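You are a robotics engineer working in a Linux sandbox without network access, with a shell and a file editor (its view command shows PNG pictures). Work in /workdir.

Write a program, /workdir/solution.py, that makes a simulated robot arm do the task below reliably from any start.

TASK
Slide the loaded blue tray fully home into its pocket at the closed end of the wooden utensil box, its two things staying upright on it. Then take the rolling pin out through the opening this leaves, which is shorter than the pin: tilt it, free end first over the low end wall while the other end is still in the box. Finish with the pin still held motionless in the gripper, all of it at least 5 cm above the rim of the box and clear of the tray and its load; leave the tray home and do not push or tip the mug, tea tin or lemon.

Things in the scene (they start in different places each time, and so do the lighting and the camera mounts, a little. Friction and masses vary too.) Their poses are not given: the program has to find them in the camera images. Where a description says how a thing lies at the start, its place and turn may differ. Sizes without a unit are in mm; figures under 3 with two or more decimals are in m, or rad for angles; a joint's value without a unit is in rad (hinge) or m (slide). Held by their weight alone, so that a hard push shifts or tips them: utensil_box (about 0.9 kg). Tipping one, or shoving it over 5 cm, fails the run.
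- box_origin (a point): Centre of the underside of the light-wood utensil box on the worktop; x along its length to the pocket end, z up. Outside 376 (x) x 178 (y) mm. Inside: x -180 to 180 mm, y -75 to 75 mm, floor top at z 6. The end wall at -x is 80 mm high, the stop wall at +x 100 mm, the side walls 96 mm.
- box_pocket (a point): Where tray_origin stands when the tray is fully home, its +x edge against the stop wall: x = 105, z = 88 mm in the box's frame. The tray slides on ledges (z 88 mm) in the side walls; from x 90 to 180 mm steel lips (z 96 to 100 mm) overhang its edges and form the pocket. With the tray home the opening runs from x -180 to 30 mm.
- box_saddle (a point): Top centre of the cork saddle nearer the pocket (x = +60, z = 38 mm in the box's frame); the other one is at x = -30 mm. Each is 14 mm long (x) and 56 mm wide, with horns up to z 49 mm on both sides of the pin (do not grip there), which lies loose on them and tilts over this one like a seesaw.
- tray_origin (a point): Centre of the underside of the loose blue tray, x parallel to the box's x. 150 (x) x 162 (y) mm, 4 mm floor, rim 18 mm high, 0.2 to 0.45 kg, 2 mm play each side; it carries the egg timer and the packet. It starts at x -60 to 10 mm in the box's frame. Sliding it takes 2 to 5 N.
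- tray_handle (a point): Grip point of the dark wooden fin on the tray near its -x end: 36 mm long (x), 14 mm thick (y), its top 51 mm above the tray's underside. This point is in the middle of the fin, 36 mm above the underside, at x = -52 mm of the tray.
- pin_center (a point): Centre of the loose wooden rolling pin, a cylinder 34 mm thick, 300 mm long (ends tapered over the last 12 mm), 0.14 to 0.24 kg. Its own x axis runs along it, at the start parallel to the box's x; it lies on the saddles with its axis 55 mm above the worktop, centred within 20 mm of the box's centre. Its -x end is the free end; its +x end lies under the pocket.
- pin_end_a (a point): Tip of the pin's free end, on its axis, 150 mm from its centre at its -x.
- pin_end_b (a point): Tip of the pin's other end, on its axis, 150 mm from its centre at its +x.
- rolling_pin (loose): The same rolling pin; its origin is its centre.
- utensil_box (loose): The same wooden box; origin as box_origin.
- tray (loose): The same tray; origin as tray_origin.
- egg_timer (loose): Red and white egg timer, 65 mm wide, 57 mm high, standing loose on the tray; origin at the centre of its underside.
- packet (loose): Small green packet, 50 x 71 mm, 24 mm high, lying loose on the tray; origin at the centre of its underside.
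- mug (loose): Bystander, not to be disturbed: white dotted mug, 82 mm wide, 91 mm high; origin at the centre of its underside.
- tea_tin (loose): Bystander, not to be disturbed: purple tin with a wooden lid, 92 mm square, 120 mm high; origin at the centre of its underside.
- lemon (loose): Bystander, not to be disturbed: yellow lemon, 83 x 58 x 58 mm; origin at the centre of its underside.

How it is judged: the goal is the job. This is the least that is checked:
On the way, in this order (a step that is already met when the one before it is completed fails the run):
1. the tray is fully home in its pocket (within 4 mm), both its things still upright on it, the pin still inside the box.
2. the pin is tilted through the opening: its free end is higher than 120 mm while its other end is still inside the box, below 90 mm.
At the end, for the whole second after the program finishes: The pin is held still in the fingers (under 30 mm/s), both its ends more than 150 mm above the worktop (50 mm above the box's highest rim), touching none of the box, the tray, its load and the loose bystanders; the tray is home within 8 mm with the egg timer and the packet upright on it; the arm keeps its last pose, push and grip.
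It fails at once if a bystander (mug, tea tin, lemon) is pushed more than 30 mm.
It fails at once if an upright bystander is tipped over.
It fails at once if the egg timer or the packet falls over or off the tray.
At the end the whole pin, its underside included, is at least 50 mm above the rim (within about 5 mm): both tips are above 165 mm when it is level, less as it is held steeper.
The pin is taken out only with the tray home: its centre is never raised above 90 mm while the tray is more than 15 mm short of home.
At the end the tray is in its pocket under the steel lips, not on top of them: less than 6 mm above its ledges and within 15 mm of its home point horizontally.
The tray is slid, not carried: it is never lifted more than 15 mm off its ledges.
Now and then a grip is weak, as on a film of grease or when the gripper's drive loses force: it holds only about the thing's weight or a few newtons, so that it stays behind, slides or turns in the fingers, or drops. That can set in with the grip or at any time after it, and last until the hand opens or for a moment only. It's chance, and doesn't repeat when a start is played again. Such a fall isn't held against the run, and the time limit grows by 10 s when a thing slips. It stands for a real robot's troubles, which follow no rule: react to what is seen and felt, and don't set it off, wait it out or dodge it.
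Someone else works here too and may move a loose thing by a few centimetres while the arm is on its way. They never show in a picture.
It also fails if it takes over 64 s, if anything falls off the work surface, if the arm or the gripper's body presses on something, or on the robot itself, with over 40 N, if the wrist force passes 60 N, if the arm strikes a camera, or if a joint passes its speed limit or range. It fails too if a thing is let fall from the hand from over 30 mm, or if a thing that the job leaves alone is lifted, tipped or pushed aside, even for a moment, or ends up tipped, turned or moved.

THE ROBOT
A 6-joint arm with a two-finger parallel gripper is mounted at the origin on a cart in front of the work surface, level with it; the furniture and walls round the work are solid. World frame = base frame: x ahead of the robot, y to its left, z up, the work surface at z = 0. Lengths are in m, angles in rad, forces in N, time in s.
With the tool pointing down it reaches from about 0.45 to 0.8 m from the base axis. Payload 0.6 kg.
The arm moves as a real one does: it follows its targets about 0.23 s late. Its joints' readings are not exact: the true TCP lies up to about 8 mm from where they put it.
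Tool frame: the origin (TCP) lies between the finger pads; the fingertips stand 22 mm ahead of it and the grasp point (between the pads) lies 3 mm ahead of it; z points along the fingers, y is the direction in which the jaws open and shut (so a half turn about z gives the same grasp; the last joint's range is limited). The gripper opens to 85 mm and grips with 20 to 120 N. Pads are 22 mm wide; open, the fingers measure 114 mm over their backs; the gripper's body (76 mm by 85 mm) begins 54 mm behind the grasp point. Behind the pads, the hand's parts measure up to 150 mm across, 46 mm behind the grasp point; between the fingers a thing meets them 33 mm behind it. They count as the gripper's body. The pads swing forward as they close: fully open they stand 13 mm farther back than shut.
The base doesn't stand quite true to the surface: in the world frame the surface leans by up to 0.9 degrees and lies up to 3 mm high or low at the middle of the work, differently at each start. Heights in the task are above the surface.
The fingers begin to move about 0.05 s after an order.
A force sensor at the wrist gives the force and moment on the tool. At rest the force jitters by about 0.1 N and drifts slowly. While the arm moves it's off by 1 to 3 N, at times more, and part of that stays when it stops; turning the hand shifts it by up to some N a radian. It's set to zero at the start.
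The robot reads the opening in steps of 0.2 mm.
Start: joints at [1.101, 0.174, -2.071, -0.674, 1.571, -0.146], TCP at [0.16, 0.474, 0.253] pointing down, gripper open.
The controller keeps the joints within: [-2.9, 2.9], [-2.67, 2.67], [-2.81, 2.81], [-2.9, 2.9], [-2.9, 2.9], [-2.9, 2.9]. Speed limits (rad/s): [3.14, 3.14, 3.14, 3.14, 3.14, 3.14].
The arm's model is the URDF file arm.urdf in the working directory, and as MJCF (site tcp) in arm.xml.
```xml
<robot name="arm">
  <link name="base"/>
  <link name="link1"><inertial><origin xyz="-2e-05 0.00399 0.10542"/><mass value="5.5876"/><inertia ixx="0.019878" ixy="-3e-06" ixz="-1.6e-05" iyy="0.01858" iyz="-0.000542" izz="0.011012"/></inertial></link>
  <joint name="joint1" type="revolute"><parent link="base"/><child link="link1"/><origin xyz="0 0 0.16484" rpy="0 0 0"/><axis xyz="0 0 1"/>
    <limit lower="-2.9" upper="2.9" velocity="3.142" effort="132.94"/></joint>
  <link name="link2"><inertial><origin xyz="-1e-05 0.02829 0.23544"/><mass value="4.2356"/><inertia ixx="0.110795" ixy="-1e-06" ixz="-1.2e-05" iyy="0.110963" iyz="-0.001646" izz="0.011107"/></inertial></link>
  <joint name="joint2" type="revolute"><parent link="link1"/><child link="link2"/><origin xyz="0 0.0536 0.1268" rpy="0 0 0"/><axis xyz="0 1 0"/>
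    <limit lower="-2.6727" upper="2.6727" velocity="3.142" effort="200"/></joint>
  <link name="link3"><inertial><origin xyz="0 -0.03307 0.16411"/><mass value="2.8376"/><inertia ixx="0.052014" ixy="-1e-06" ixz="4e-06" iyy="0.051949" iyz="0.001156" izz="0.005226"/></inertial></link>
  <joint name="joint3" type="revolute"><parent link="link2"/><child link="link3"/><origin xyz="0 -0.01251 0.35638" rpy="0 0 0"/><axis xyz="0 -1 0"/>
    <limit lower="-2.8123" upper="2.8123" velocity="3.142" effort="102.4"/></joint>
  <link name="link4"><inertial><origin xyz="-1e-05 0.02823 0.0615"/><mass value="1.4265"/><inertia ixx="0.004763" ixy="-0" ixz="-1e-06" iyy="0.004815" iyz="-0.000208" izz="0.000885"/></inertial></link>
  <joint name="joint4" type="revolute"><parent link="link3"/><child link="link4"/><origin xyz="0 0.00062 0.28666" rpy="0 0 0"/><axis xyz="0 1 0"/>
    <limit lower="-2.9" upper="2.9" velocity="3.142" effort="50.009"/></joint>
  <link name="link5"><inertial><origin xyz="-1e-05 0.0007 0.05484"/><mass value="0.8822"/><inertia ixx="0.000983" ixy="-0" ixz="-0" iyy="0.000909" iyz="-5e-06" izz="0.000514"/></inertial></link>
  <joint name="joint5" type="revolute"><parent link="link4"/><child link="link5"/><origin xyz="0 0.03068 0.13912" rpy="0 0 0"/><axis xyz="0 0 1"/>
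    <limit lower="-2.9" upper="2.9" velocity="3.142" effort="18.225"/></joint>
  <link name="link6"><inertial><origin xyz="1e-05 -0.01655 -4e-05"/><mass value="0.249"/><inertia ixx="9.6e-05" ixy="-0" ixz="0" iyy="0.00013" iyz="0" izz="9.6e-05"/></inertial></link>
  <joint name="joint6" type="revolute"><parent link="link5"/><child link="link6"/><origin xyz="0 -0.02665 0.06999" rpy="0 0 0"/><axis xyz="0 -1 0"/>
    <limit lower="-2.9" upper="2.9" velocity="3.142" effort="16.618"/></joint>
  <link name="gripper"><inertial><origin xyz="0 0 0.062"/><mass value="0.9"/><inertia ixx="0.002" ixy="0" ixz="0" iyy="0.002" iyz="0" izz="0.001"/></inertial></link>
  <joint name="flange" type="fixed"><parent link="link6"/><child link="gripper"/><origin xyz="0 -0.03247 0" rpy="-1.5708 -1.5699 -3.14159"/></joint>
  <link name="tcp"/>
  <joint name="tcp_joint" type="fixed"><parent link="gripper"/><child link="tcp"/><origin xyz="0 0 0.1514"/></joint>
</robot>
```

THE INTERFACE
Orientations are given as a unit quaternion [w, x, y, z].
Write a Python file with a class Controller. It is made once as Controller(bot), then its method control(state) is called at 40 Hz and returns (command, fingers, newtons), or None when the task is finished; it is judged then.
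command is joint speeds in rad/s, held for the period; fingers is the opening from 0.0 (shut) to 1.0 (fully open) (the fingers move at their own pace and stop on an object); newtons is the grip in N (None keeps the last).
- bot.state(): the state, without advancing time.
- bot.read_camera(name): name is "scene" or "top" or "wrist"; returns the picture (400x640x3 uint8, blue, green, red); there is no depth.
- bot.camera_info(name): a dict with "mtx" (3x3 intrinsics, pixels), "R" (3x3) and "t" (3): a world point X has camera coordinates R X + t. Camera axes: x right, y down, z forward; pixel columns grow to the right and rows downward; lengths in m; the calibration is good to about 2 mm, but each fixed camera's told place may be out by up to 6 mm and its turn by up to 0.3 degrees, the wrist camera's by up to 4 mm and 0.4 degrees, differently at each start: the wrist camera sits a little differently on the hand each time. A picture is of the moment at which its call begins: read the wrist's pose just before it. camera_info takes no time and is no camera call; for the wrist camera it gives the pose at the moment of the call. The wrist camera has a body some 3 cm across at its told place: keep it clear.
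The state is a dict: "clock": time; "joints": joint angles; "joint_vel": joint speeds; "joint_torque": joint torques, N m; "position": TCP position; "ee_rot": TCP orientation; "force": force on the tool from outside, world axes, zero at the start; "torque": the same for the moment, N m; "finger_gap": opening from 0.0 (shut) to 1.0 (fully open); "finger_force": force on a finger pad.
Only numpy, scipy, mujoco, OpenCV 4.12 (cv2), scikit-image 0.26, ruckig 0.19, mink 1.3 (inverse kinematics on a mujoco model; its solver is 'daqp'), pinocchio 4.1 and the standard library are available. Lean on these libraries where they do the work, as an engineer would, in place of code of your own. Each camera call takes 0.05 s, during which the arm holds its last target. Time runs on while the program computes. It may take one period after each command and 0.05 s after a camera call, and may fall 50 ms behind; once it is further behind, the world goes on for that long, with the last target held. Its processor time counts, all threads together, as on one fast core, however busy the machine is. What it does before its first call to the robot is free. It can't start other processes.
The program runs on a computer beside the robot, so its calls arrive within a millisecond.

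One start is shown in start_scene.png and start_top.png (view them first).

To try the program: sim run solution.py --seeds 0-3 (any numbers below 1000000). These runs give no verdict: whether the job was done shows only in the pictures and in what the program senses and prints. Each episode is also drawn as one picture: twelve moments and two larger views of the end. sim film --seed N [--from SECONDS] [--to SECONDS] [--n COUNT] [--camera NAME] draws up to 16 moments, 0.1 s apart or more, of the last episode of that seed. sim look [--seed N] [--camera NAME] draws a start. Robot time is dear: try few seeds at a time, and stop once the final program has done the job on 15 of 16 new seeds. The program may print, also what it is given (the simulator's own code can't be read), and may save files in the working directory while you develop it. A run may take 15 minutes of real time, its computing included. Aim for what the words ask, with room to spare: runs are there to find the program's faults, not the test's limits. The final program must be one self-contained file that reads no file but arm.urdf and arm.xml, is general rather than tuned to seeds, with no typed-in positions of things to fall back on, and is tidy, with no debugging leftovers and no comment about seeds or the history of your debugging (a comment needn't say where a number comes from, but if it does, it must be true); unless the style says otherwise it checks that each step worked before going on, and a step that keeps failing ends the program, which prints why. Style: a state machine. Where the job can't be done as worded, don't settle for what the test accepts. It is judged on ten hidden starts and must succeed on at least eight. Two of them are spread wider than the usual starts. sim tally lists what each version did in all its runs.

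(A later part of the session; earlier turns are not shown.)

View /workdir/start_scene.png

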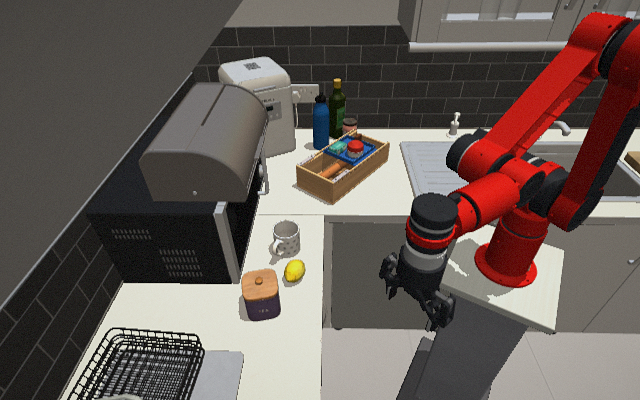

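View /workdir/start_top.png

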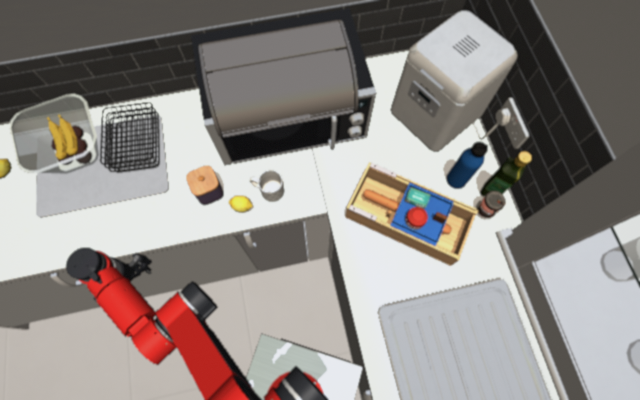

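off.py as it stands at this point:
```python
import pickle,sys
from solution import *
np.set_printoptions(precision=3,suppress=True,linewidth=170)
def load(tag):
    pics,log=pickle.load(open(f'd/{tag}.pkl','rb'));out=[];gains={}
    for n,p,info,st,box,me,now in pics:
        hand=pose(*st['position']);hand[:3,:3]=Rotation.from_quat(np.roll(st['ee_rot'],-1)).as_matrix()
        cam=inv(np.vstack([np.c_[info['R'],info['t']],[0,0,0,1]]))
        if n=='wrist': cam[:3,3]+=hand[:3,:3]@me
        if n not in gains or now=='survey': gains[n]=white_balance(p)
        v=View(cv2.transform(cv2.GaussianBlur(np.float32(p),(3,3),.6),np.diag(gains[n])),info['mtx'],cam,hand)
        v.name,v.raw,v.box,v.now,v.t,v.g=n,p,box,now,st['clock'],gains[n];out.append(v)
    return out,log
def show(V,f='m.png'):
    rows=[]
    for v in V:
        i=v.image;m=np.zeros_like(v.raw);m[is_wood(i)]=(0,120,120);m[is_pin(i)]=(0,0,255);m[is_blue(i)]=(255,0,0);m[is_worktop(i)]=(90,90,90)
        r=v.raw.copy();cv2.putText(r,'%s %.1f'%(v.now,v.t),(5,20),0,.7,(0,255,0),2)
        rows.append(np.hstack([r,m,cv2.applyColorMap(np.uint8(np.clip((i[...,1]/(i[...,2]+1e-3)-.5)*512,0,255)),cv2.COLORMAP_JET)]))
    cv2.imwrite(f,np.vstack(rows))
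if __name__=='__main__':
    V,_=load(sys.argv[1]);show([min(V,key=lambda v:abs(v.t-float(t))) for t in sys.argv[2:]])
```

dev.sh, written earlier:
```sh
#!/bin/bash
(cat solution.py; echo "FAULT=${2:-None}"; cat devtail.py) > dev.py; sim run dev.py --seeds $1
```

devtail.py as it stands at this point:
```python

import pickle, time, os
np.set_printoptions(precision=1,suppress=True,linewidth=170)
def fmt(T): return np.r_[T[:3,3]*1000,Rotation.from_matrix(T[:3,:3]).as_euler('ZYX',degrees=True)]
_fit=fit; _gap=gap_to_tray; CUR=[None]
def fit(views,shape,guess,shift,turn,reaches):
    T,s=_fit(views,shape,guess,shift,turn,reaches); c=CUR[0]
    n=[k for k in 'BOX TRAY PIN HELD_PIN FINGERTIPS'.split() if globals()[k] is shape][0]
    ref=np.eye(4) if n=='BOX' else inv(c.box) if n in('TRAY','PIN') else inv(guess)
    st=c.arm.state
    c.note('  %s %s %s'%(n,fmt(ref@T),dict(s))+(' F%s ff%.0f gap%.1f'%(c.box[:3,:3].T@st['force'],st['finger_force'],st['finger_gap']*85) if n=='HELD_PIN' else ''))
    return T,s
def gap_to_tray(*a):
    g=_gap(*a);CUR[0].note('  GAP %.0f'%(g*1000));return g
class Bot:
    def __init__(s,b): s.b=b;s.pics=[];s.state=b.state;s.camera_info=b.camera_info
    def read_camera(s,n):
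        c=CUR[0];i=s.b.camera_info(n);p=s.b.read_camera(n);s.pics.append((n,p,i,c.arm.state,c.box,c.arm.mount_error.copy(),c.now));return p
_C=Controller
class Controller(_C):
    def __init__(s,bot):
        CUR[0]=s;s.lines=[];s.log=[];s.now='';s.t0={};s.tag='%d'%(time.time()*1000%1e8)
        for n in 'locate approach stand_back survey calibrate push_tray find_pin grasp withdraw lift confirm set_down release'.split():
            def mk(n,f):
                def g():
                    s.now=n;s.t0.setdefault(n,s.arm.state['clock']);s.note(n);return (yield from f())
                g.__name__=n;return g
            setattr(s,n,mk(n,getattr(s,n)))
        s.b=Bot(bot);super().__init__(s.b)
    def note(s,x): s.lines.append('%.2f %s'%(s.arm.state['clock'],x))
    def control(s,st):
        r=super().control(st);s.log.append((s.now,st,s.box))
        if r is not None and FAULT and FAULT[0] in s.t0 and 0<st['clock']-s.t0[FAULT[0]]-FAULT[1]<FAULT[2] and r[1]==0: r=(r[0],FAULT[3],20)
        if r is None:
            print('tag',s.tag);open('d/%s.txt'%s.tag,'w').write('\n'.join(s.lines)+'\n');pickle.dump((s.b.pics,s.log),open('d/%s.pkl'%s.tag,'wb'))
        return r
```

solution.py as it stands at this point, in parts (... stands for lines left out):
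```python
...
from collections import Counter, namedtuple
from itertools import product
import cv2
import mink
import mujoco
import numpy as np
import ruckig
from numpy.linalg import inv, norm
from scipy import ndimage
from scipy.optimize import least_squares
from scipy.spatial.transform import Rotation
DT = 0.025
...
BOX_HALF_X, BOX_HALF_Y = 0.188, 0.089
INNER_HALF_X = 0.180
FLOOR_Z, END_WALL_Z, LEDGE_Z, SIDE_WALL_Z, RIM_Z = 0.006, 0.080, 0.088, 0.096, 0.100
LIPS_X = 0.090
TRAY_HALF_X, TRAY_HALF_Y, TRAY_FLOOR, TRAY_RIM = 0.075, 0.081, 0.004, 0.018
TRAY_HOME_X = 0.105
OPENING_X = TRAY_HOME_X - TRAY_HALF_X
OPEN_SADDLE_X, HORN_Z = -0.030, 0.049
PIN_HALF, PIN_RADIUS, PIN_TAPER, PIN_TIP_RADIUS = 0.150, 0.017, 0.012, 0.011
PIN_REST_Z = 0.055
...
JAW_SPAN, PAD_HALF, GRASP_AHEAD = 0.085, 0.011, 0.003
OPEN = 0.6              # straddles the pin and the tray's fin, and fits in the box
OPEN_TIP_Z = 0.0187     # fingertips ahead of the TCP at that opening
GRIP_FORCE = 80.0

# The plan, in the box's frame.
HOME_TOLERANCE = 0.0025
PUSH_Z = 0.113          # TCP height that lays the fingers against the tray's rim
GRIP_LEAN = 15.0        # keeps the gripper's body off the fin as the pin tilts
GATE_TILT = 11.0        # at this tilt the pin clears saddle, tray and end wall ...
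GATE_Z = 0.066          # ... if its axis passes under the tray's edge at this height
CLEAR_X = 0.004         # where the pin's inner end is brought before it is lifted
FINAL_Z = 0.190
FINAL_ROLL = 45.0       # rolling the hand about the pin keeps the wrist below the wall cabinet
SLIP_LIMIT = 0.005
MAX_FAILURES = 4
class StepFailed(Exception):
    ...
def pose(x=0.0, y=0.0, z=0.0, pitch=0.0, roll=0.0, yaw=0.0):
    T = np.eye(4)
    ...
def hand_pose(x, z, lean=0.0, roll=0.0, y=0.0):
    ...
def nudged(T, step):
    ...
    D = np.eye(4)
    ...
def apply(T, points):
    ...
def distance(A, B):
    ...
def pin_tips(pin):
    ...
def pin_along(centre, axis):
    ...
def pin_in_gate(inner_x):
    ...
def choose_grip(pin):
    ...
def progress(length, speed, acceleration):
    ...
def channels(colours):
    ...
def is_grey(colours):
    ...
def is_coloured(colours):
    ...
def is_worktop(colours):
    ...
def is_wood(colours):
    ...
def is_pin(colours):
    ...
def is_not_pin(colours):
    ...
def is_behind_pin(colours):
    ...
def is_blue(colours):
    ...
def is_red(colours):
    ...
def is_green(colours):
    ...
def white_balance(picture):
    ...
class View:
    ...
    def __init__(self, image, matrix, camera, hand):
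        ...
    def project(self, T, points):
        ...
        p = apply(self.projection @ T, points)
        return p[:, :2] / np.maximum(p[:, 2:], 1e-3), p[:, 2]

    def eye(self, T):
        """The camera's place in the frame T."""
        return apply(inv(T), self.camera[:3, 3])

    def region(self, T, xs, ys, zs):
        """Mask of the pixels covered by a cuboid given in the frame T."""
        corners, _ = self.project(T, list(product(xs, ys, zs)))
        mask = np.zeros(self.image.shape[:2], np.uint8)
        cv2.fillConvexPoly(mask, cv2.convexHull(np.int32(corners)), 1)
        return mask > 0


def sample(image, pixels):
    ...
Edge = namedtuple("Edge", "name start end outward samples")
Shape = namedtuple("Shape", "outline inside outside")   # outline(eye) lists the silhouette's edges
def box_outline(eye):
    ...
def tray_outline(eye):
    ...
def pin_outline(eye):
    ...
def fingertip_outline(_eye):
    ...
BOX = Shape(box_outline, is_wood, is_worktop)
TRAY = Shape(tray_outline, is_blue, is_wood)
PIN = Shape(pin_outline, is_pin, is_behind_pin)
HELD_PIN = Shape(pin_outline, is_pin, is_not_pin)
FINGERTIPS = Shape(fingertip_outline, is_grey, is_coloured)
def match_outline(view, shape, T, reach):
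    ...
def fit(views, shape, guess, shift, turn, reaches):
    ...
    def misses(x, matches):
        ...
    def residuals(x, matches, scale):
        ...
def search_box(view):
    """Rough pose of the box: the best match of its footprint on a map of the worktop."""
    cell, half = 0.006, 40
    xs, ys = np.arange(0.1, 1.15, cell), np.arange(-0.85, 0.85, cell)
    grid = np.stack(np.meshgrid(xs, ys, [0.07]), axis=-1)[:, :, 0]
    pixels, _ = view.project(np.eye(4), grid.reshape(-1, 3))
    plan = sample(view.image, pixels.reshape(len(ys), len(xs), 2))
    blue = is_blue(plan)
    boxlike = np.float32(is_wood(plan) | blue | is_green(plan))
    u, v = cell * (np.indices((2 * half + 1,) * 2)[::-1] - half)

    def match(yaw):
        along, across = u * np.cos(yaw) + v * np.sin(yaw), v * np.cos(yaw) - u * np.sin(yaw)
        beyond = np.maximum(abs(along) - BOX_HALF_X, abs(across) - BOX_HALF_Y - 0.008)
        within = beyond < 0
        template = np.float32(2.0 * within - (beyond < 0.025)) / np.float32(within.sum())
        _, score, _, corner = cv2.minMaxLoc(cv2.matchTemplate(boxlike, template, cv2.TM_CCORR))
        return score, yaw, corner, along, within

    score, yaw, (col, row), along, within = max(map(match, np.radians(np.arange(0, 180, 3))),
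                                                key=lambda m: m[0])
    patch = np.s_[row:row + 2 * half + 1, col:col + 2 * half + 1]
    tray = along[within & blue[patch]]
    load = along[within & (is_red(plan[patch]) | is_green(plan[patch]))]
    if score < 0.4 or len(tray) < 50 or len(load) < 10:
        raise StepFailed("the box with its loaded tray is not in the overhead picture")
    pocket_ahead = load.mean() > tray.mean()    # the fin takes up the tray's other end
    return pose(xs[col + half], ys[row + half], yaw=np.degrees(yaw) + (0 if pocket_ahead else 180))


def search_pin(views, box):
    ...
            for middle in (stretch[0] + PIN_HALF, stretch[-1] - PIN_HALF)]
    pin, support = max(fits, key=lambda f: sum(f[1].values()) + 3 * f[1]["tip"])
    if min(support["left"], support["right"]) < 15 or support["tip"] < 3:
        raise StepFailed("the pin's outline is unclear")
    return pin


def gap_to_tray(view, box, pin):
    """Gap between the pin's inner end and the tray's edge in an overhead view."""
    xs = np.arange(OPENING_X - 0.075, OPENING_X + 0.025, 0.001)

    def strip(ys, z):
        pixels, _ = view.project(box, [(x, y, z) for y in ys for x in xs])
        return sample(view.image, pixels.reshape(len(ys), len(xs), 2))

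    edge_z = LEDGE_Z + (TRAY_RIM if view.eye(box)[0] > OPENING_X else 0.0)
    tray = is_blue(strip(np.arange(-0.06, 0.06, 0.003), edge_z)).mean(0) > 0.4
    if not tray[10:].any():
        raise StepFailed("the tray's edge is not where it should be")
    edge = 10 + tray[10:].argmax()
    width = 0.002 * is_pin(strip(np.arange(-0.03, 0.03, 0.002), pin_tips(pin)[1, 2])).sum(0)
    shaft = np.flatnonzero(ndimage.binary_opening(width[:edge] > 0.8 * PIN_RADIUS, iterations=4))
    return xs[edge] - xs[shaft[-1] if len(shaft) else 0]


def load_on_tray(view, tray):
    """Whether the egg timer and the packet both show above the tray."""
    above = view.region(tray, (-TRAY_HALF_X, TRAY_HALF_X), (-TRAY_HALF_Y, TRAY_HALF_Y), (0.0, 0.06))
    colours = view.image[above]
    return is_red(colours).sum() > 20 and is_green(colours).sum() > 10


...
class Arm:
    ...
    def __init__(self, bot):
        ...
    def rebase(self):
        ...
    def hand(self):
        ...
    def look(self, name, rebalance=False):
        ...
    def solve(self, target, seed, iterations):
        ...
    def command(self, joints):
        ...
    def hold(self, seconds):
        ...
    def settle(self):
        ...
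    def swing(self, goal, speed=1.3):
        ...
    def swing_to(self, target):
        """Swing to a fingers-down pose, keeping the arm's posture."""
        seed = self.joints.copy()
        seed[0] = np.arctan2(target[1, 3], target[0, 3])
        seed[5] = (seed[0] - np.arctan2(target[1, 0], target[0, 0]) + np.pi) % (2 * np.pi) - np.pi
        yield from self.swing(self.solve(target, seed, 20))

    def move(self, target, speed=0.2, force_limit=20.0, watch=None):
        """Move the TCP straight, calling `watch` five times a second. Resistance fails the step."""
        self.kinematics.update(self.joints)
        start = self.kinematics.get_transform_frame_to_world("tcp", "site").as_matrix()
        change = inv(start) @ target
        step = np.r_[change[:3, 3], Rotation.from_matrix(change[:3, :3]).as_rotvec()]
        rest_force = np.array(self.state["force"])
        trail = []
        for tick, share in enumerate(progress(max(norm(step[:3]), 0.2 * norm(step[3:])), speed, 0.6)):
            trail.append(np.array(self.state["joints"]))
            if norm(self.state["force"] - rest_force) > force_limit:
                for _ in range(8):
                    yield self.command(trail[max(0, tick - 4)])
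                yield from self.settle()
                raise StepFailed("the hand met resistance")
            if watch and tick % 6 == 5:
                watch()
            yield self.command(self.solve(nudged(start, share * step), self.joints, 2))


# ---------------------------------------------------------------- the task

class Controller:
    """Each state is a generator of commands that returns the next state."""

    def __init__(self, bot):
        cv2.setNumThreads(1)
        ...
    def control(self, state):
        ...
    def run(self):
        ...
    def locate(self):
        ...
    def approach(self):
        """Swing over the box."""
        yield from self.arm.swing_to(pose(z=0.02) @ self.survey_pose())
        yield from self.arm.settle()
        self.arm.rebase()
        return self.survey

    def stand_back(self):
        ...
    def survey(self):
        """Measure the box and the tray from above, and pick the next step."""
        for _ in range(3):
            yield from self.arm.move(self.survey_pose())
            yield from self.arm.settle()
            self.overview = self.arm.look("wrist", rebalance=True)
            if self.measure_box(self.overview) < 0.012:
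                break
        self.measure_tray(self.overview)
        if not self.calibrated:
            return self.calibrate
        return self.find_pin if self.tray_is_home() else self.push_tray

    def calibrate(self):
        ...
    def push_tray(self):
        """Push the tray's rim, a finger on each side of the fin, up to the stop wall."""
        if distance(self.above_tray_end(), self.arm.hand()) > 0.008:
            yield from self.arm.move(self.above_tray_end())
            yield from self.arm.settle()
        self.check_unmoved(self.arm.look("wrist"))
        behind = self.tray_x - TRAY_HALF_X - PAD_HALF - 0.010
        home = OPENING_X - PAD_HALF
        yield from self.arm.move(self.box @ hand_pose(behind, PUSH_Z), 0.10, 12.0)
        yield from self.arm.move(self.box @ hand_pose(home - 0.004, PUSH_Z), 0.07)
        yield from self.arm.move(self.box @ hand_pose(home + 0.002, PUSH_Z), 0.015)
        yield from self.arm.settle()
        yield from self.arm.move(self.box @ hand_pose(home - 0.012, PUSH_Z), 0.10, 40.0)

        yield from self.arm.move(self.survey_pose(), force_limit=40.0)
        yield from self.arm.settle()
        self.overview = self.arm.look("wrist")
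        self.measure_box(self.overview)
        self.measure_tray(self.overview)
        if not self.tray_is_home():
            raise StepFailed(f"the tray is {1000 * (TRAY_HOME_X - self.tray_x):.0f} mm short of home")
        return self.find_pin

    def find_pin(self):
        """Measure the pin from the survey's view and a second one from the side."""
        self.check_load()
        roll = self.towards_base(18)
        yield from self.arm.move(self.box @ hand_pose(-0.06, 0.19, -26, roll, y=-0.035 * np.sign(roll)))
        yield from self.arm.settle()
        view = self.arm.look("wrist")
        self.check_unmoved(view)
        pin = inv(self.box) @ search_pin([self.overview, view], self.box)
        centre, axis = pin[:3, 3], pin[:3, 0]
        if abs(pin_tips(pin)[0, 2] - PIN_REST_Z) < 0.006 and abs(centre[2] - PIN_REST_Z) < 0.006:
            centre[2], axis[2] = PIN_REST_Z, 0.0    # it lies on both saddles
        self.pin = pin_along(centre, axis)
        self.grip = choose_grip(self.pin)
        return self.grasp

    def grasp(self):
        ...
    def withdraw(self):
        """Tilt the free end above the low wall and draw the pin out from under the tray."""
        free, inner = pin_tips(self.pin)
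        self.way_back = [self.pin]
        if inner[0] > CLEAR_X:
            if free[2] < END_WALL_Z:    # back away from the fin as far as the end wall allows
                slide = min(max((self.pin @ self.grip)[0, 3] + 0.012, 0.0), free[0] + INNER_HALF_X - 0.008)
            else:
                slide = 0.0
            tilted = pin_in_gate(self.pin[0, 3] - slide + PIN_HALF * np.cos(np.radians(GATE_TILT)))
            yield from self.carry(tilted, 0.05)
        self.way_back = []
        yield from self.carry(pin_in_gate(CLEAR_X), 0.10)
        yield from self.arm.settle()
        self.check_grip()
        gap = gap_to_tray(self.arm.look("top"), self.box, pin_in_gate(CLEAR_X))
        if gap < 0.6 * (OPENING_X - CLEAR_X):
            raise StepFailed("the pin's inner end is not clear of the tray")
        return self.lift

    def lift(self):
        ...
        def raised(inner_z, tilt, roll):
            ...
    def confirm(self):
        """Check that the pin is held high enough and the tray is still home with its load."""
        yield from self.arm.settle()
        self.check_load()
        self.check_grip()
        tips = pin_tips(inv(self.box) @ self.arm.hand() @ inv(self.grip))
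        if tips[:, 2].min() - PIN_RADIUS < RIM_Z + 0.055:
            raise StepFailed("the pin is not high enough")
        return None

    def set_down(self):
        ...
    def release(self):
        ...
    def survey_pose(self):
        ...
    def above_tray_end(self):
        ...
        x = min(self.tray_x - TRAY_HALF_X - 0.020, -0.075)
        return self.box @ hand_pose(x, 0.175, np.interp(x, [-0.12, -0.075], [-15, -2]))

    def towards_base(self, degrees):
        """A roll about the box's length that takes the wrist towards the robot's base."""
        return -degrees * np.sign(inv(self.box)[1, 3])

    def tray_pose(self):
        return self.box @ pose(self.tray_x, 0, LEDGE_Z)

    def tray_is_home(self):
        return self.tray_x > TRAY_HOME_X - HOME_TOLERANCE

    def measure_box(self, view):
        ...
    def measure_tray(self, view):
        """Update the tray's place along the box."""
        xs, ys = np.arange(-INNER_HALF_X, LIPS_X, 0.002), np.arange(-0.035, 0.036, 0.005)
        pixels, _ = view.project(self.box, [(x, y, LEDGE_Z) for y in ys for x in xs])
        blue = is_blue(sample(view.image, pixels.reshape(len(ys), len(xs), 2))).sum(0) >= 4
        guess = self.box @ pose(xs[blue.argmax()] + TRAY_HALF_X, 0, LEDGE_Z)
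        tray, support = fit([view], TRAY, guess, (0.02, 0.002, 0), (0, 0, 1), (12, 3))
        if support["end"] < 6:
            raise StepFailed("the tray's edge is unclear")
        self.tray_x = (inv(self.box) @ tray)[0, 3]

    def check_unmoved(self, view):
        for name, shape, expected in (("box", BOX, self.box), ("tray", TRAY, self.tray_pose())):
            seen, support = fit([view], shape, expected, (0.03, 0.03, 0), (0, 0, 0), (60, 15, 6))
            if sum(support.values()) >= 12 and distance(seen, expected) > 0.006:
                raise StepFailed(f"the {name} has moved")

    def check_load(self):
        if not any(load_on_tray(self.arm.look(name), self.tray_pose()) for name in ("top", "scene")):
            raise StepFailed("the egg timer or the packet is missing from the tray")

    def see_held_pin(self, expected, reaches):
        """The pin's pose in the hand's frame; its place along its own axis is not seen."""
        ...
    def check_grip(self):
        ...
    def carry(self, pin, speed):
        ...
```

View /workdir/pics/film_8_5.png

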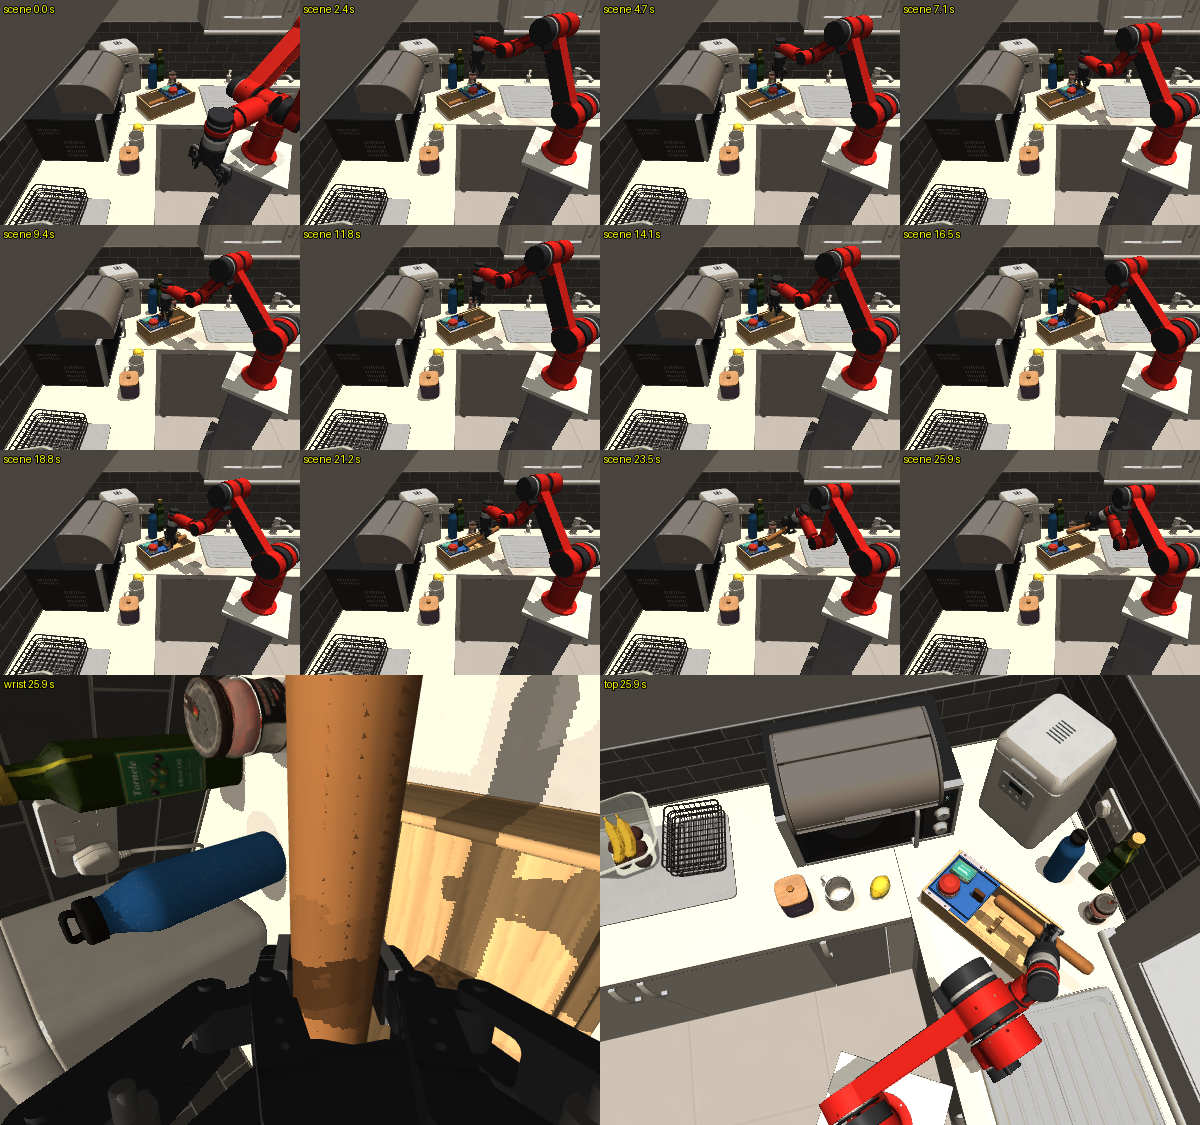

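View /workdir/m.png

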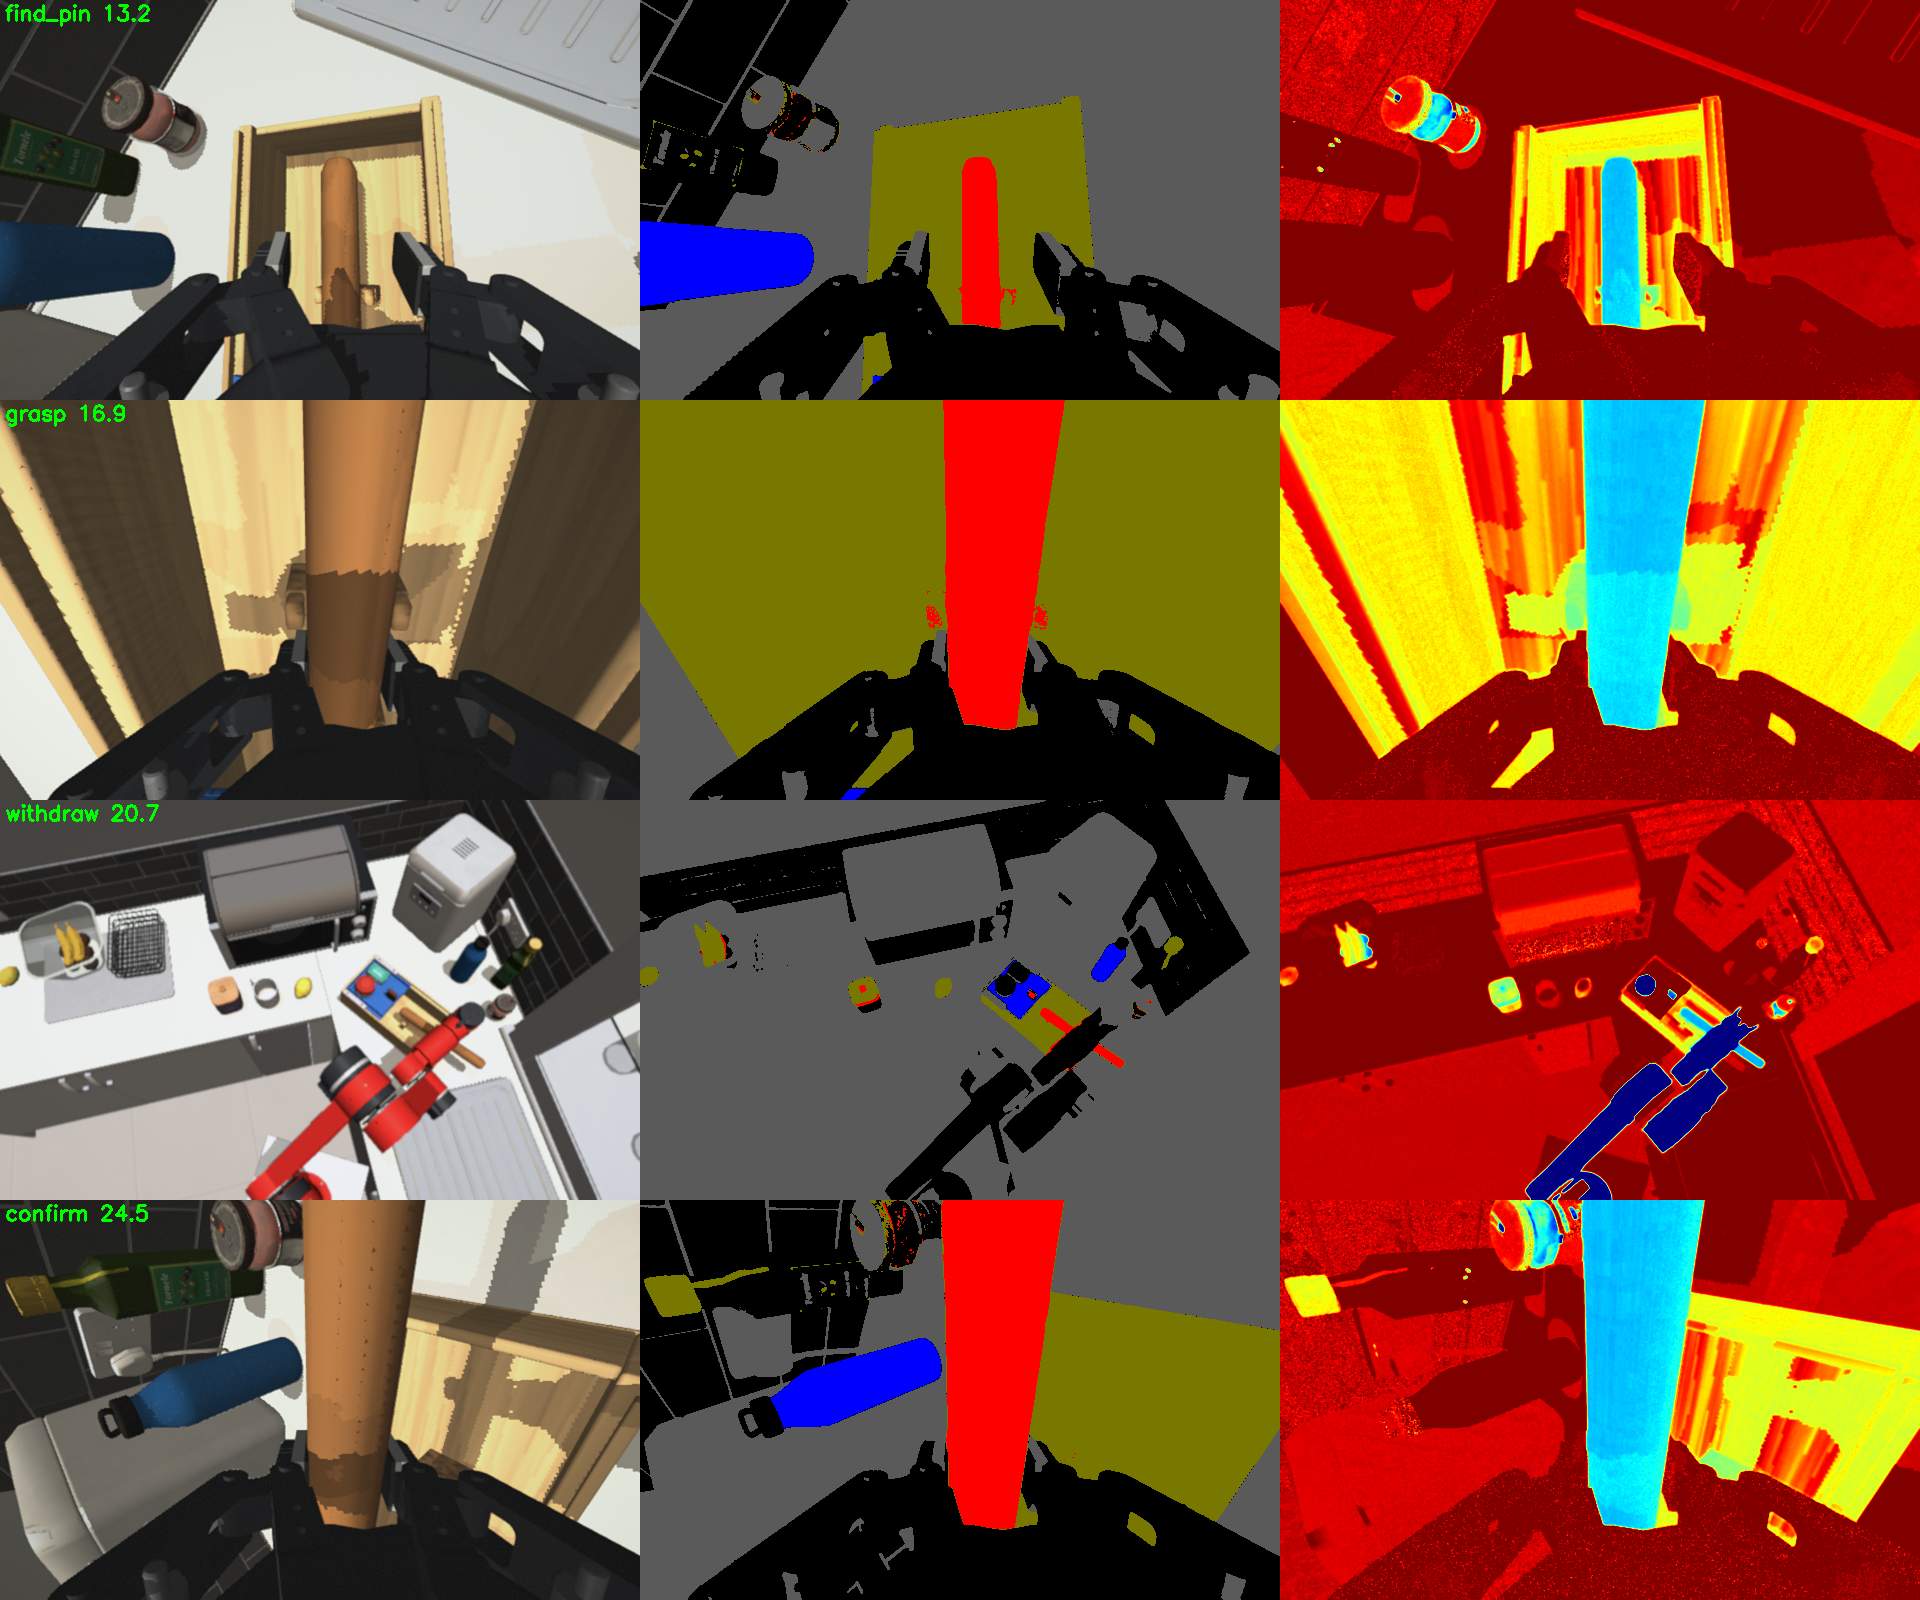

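```bash
cd /workdir; python3 - <<'E'
s=open('solution.py').read()
def rep(a,b):
    global s
    assert s.count(a)==1,a
    s=s.replace(a,b)
a=s.index("def gap_to_tray");b=s.index("def load_on_tray")
s=s[:a]+'''def pocket_gaps(view, box, pin):
    """From an overhead view: how far the tray is short of home, and how far the pin is clear of it.

    Both are differences within the picture, so an error in the camera's place cancels.
    """
    xs, ys = np.arange(OPENING_X - 0.075, BOX_HALF_X + 0.025, 0.001), np.arange(-0.06, 0.06, 0.003)
    edge_z = LEDGE_Z + (TRAY_RIM if view.eye(box)[0] > OPENING_X else 0.0)
    tray = xs[is_blue(view.plan(box, xs, ys, edge_z)).mean(0) > 0.4]
    worktop = xs[(is_worktop(view.plan(box, xs, ys, RIM_Z)).mean(0) < 0.5) & (xs > LIPS_X)]
    if not len(tray) or not len(worktop):
        raise StepFailed("the tray is not where it should be")
    width = 0.002 * is_pin(view.plan(box, xs, np.arange(-0.03, 0.03, 0.002), pin_tips(pin)[1, 2])).sum(0)
    shaft = xs[ndimage.binary_opening((width > 0.8 * PIN_RADIUS) & (xs < tray[0]), iterations=4)]
    short = worktop[-1] - tray[0] - (BOX_HALF_X - OPENING_X)
    return short, tray[0] - (shaft[-1] if len(shaft) else xs[0])


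'''.replace("worktop = xs[(is","solid = xs[(is").replace("len(worktop)","len(solid)").replace("worktop[-1]","solid[-1]")+s[b:]
rep('''    def region(self''','''    def plan(self, T, xs, ys, z):
        """The picture's colours on a level grid in the frame T, a row for each y."""
        grid = np.stack(np.meshgrid(xs, ys, [z]), axis=-1).reshape(-1, 3)
        return sample(self.image, self.project(T, grid)[0].reshape(len(ys), len(xs), 2))

    def region(self''')
rep('''    grid = np.stack(np.meshgrid(xs, ys, [0.07]), axis=-1)[:, :, 0]
    pixels, _ = view.project(np.eye(4), grid.reshape(-1, 3))
    plan = sample(view.image, pixels.reshape(len(ys), len(xs), 2))
''','''    plan = view.plan(np.eye(4), xs, ys, 0.07)
''')
rep('''        pixels, _ = view.project(self.box, [(x, y, LEDGE_Z) for y in ys for x in xs])
        blue = is_blue(sample(view.image, pixels.reshape(len(ys), len(xs), 2))).sum(0) >= 4
''','''        blue = is_blue(view.plan(self.box, xs, ys, LEDGE_Z)).sum(0) >= 4
''')
a=s.index("    def move(self");b=s.index("# ---------------------------------------------------------------- the task")
s=s[:a]+'''    def move(self, target, speed=0.2, force_limit=20.0, watch=None, until=None):
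        """Move the TCP straight, calling `watch` five times a second.

        The move ends early once `until` returns true. Unexpected resistance fails the step.
        """
        self.kinematics.update(self.joints)
        start = self.kinematics.get_transform_frame_to_world("tcp", "site").as_matrix()
        change = inv(start) @ target
        step = np.r_[change[:3, 3], Rotation.from_matrix(change[:3, :3]).as_rotvec()]
        first_force = np.array(self.state["force"])
        for tick, share in enumerate(progress(max(norm(step[:3]), 0.2 * norm(step[3:])), speed, 0.6)):
            if until and until():
                yield from self.halt()
                return
            if norm(self.state["force"] - first_force) > force_limit:
                yield from self.halt()
                raise StepFailed("the hand met resistance")
            if watch and tick % 6 == 5:
                watch()
            yield self.command(self.solve(nudged(start, share * step), self.joints, 2))

    def halt(self):
        """Stop where the arm is now, taking back the lead of its targets."""
        here = np.array(self.state["joints"])
        for _ in range(10):
            yield self.command(here)


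'''+s[b:]
rep('''        yield from self.arm.settle()
        self.arm.rebase()''','''        yield from self.arm.hold(0.9)
        self.arm.rebase()''')
rep('''        yield from self.arm.move(self.box @ hand_pose(home - 0.004, PUSH_Z), 0.07)
        yield from self.arm.move(self.box @ hand_pose(home + 0.002, PUSH_Z), 0.015)
        yield from self.arm.settle()
''','''        yield from self.arm.move(self.box @ hand_pose(home - 0.002, PUSH_Z), 0.07,
                                 watch=lambda: sliding.append(self.push_force()))
        seated = np.median(sliding[-5:] + [self.push_force()]) + SEATING_FORCE
        yield from self.arm.move(self.box @ hand_pose(home + 0.009, PUSH_Z), 0.008,
                                 until=lambda: self.push_force() > seated)
''')
rep("        home = OPENING_X - PAD_HALF\n","        home = OPENING_X - PAD_HALF\n        sliding = []\n")
rep("PUSH_Z = 0.113 ","SEATING_FORCE = 3.0     # rise over the sliding force that shows the tray has met the stop wall\nPUSH_Z = 0.113 ")
rep('''    def tray_pose(self)''','''    def push_force(self):
        return -self.arm.state["force"] @ self.box[:3, 0]

    def tray_pose(self)''')
rep('''        gap = gap_to_tray(self.arm.look("top"), self.box, pin_in_gate(CLEAR_X))
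        if gap < 0.6 * (OPENING_X - CLEAR_X):
            raise StepFailed("the pin's inner end is not clear of the tray")
''','''        self.check_pocket()
''')
rep('''        self.check_load()
        self.check_grip()
        tips = pin_tips(inv(self.box) @ self.arm.hand() @ inv(self.grip))
        if tips[:, 2].min()''','''        self.check_pocket()
        self.check_load()
        self.check_grip()
        if pin_tips(self.carried_pin())[:, 2].min()''')
rep('''    def check_load(self):''','''    def carried_pin(self):
        return inv(self.box) @ self.arm.hand() @ inv(self.grip)

    def check_pocket(self):
        pin = self.carried_pin()
        short, clear = pocket_gaps(self.arm.look("top"), self.box, pin)
        if short > 0.008:
            raise StepFailed("the tray has come out of its pocket")
        if clear < 0.6 * (OPENING_X - CLEAR_X) and pin_tips(pin)[1, 2] < RIM_Z:
            raise StepFailed("the pin's inner end is not clear of the tray")

    def check_load(self):''')
open('solution.py','w').write(s)
d=open('devtail.py').read()
d=d.replace("gap_to_tray","pocket_gaps").replace("'  GAP %.0f'%(g*1000)","'  GAP %s'%(np.array(g)*1000)")
open('devtail.py','w').write(d)
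E
cat > summ.py <<'E'
from off import *
import glob,os
np.set_printoptions(precision=1)
for f in sorted(glob.glob('d/*.txt'),key=os.path.getmtime)[-int(sys.argv[1]):]:
    tag=f[2:-4];L=open(f).read().split('\n');print('==',tag)
    for i,l in enumerate(L):
        if 'FINGER' in l or 'GAP' in l: print(l)
        if l.endswith(' find_pin') or l.endswith(' withdraw'): print(L[i-1])
        if l.endswith(' grasp'): print(L[i-2])
    V,log=load(tag)
    P=np.array([[apply(inv(b),st['position'])[0]*1000,-st['force']@b[:3,0]] for n,st,b in log if n=='push_tray'])
    if len(P):
        k=P[:,0].argmax();print('push xmax %.1f'%P[k,0],'F',P[max(0,k-36):k+4:3,1]-P[0,1])
    for nm in('withdraw',):
        F=np.array([b[:3,:3].T@st['force'] for n,st,b in log if n==nm])
        if len(F): print('Fz',(F-F[-1])[::8,2],'\nFx',(F-F[-1])[::8,0])
    c=[v for v in V if v.now in('find_pin','confirm') and v.name!='wrist']
    print('load',[(v.name,int(is_red(x).sum()),int(is_green(x).sum())) for v in c for x in [v.image[v.region(v.box@pose(.105,0,.088),(-.075,.075),(-.081,.081),(0,.06))]]])
E
./dev.sh 14-17; python3 summ.py 4
```

```text
seed 14: ran (21.77 s)
  peaks (forces smoothed over 0.04 s; joint_speed as a share of its limit): {'wrist_N': 1.99, 'joint_speed': 0.41}
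  printed:
    3.8 s: survey failed: the tray's edge is unclear
    9.3 s: survey failed: the tray's edge is unclear
    14.9 s: survey failed: the tray's edge is unclear
    20.4 s: survey failed: the box's outline is unclear
    Giving up: survey has failed 4 times.
    tag 15989442
seed 15: ran (26.22 s)
  peaks (forces smoothed over 0.04 s; joint_speed as a share of its limit): {'wrist_N': 1.58, 'joint_speed': 0.41}
  printed:
    4.7 s: survey failed: the tray's edge is unclear
    11.4 s: survey failed: the tray's edge is unclear
    18.1 s: survey failed: the tray's edge is unclear
    24.9 s: survey failed: the tray's edge is unclear
    Giving up: survey has failed 4 times.
    tag 15989468
seed 16: ran (22.47 s)
  peaks (forces smoothed over 0.04 s; joint_speed as a share of its limit): {'wrist_N': 1.65, 'joint_speed': 0.41}
  printed:
    3.8 s: survey failed: the tray's edge is unclear
    9.6 s: survey failed: the tray's edge is unclear
    15.3 s: survey failed: the tray's edge is unclear
    21.1 s: survey failed: the tray's edge is unclear
    Giving up: survey has failed 4 times.
    tag 15989442
seed 17: ran (44.98 s)
  peaks (forces smoothed over 0.04 s; joint_speed as a share of its limit): {'wrist_N': 8.63, 'joint_speed': 0.41}
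  printed:
    17.3 s: withdraw failed: the pin has slipped 6 mm in the fingers
    26.9 s: withdraw failed: the pin has slipped 5 mm in the fingers
    Done: the tray is home and the pin is held above the box.
    tag 15989442
seed 14 drawn, picture: /workdir/pics/film_12_14.png
seed 15 drawn, picture: /workdir/pics/film_12_15.png
seed 16 drawn, picture: /workdir/pics/film_12_16.png
seed 17 drawn, picture: /workdir/pics/film_12_17.png
4 run
== 15479402
5.45   FINGERTIPS [ 1.4  0.7 -0.  -0.   0.  -0. ] {'left': 14, 'end': 12, 'right': 14}
push xmax -73.5 F [-1.1 -0.9 -1.4 -1.5 -0.8 -1.6 -2.  -2.2 -1.8 -2.  -0.3 -0.2 -0.3 -0.4]
load []
== 15616287
5.45   FINGERTIPS [ 1.4  0.7 -0.  -0.   0.  -0. ] {'left': 14, 'end': 12, 'right': 14}
11.68   TRAY [106.2  -1.4  88.   -0.8   0.    0. ] {'end': 19, 'side': 6}
13.22   PIN [-4.1 -0.3 58.1 -0.1 -0.   0. ] {'left': 61, 'right': 59, 'tip': 12}
16.93   HELD_PIN [-0.   0.6 -2.1  0.2  0.8  0. ] {'left': 21, 'right': 23} F[-6.9 -3.3  2. ] ff79 gap32.0
20.73   GAP 32
push xmax 19.2 F [2.4 3.2 3.6 3.2 3.3 3.6 3.3 3.1 2.8 3.7 3.9 4.2 4.2 4. ]
Fz [ 4.1  5.6  1.6 -0.8  0.2  0.1 -0.2  0.1 -0.3 -0.  -0.1 -0.   0.2  0.2 -0. ] 
Fx [-1.7 -2.1  0.  -0.3  0.3  0.3  0.1  0.4  0.4 -0.3  0.5  0.5 -0.9  0.   0.2]
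load [('top', 257, 264), ('top', 257, 264)]
== 15989468
load []
== 15989442
5.12   FINGERTIPS [ 0.8 -0.9 -3.9  0.   0.   0. ] {'left': 14, 'end': 12, 'right': 14}
11.45   TRAY [106.4  -1.8  88.   -0.5   0.    0. ] {'end': 21, 'side': 3}
13.00   PIN [ 2.9  0.1 59.8  0.  -0.6  0. ] {'left': 58, 'right': 58, 'tip': 10}
16.70   HELD_PIN [ 0.   0.4 -0.6 -0.1  0.2 -0. ] {'left': 23, 'right': 25} F[-3.7 -2.6  0.2] ff5 gap33.6
21.02   TRAY [106.4  -1.8  88.   -0.6   0.    0. ] {'end': 22, 'side': 2}
22.57   PIN [ 4.4 -1.6 59.9 -0.  -0.5  0. ] {'left': 61, 'right': 58, 'tip': 11}
26.27   HELD_PIN [-0.   0.5 -1.5 -0.   0.1 -0. ] {'left': 24, 'right': 26} F[-3.8 -2.7  0.8] ff12 gap33.4
30.62   TRAY [106.4  -1.8  88.   -0.6   0.    0. ] {'end': 22, 'side': 2}
32.17   PIN [ 2.4 -1.4 59.8 -0.2 -0.2  0. ] {'left': 58, 'right': 57, 'tip': 9}
35.90   HELD_PIN [ 0.   0.5 -2.6  0.   0.7  0. ] {'left': 23, 'right': 25} F[-4.3 -1.4  2.6] ff79 gap32.0
39.77   GAP [-15.  34.]
43.52   GAP [-15.  34.]
push xmax 21.1 F [0.1 0.1 0.4 0.8 0.8 0.8 0.8 0.5 1.3 2.5 3.7 3.5 2.  1.8]
Fz [ 1.9  1.8  0.9  2.7  0.1  5.   2.3  0.3 -0.6  0.1 -0.3  0.  -0.4  0.5 -0.1 -0.2  0.2 -0.1 -0.1] 
Fx [-0.1  0.3  0.4  0.3  0.7 -0.9  1.1  0.3 -0.2 -0.1 -0.1 -0.4  0.  -0.1 -0.4 -0.1 -0.1 -0.3 -0.2]
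load [('top', 205, 255), ('top', 204, 255), ('top', 203, 256), ('top', 198, 256), ('top', 196, 256)]
```

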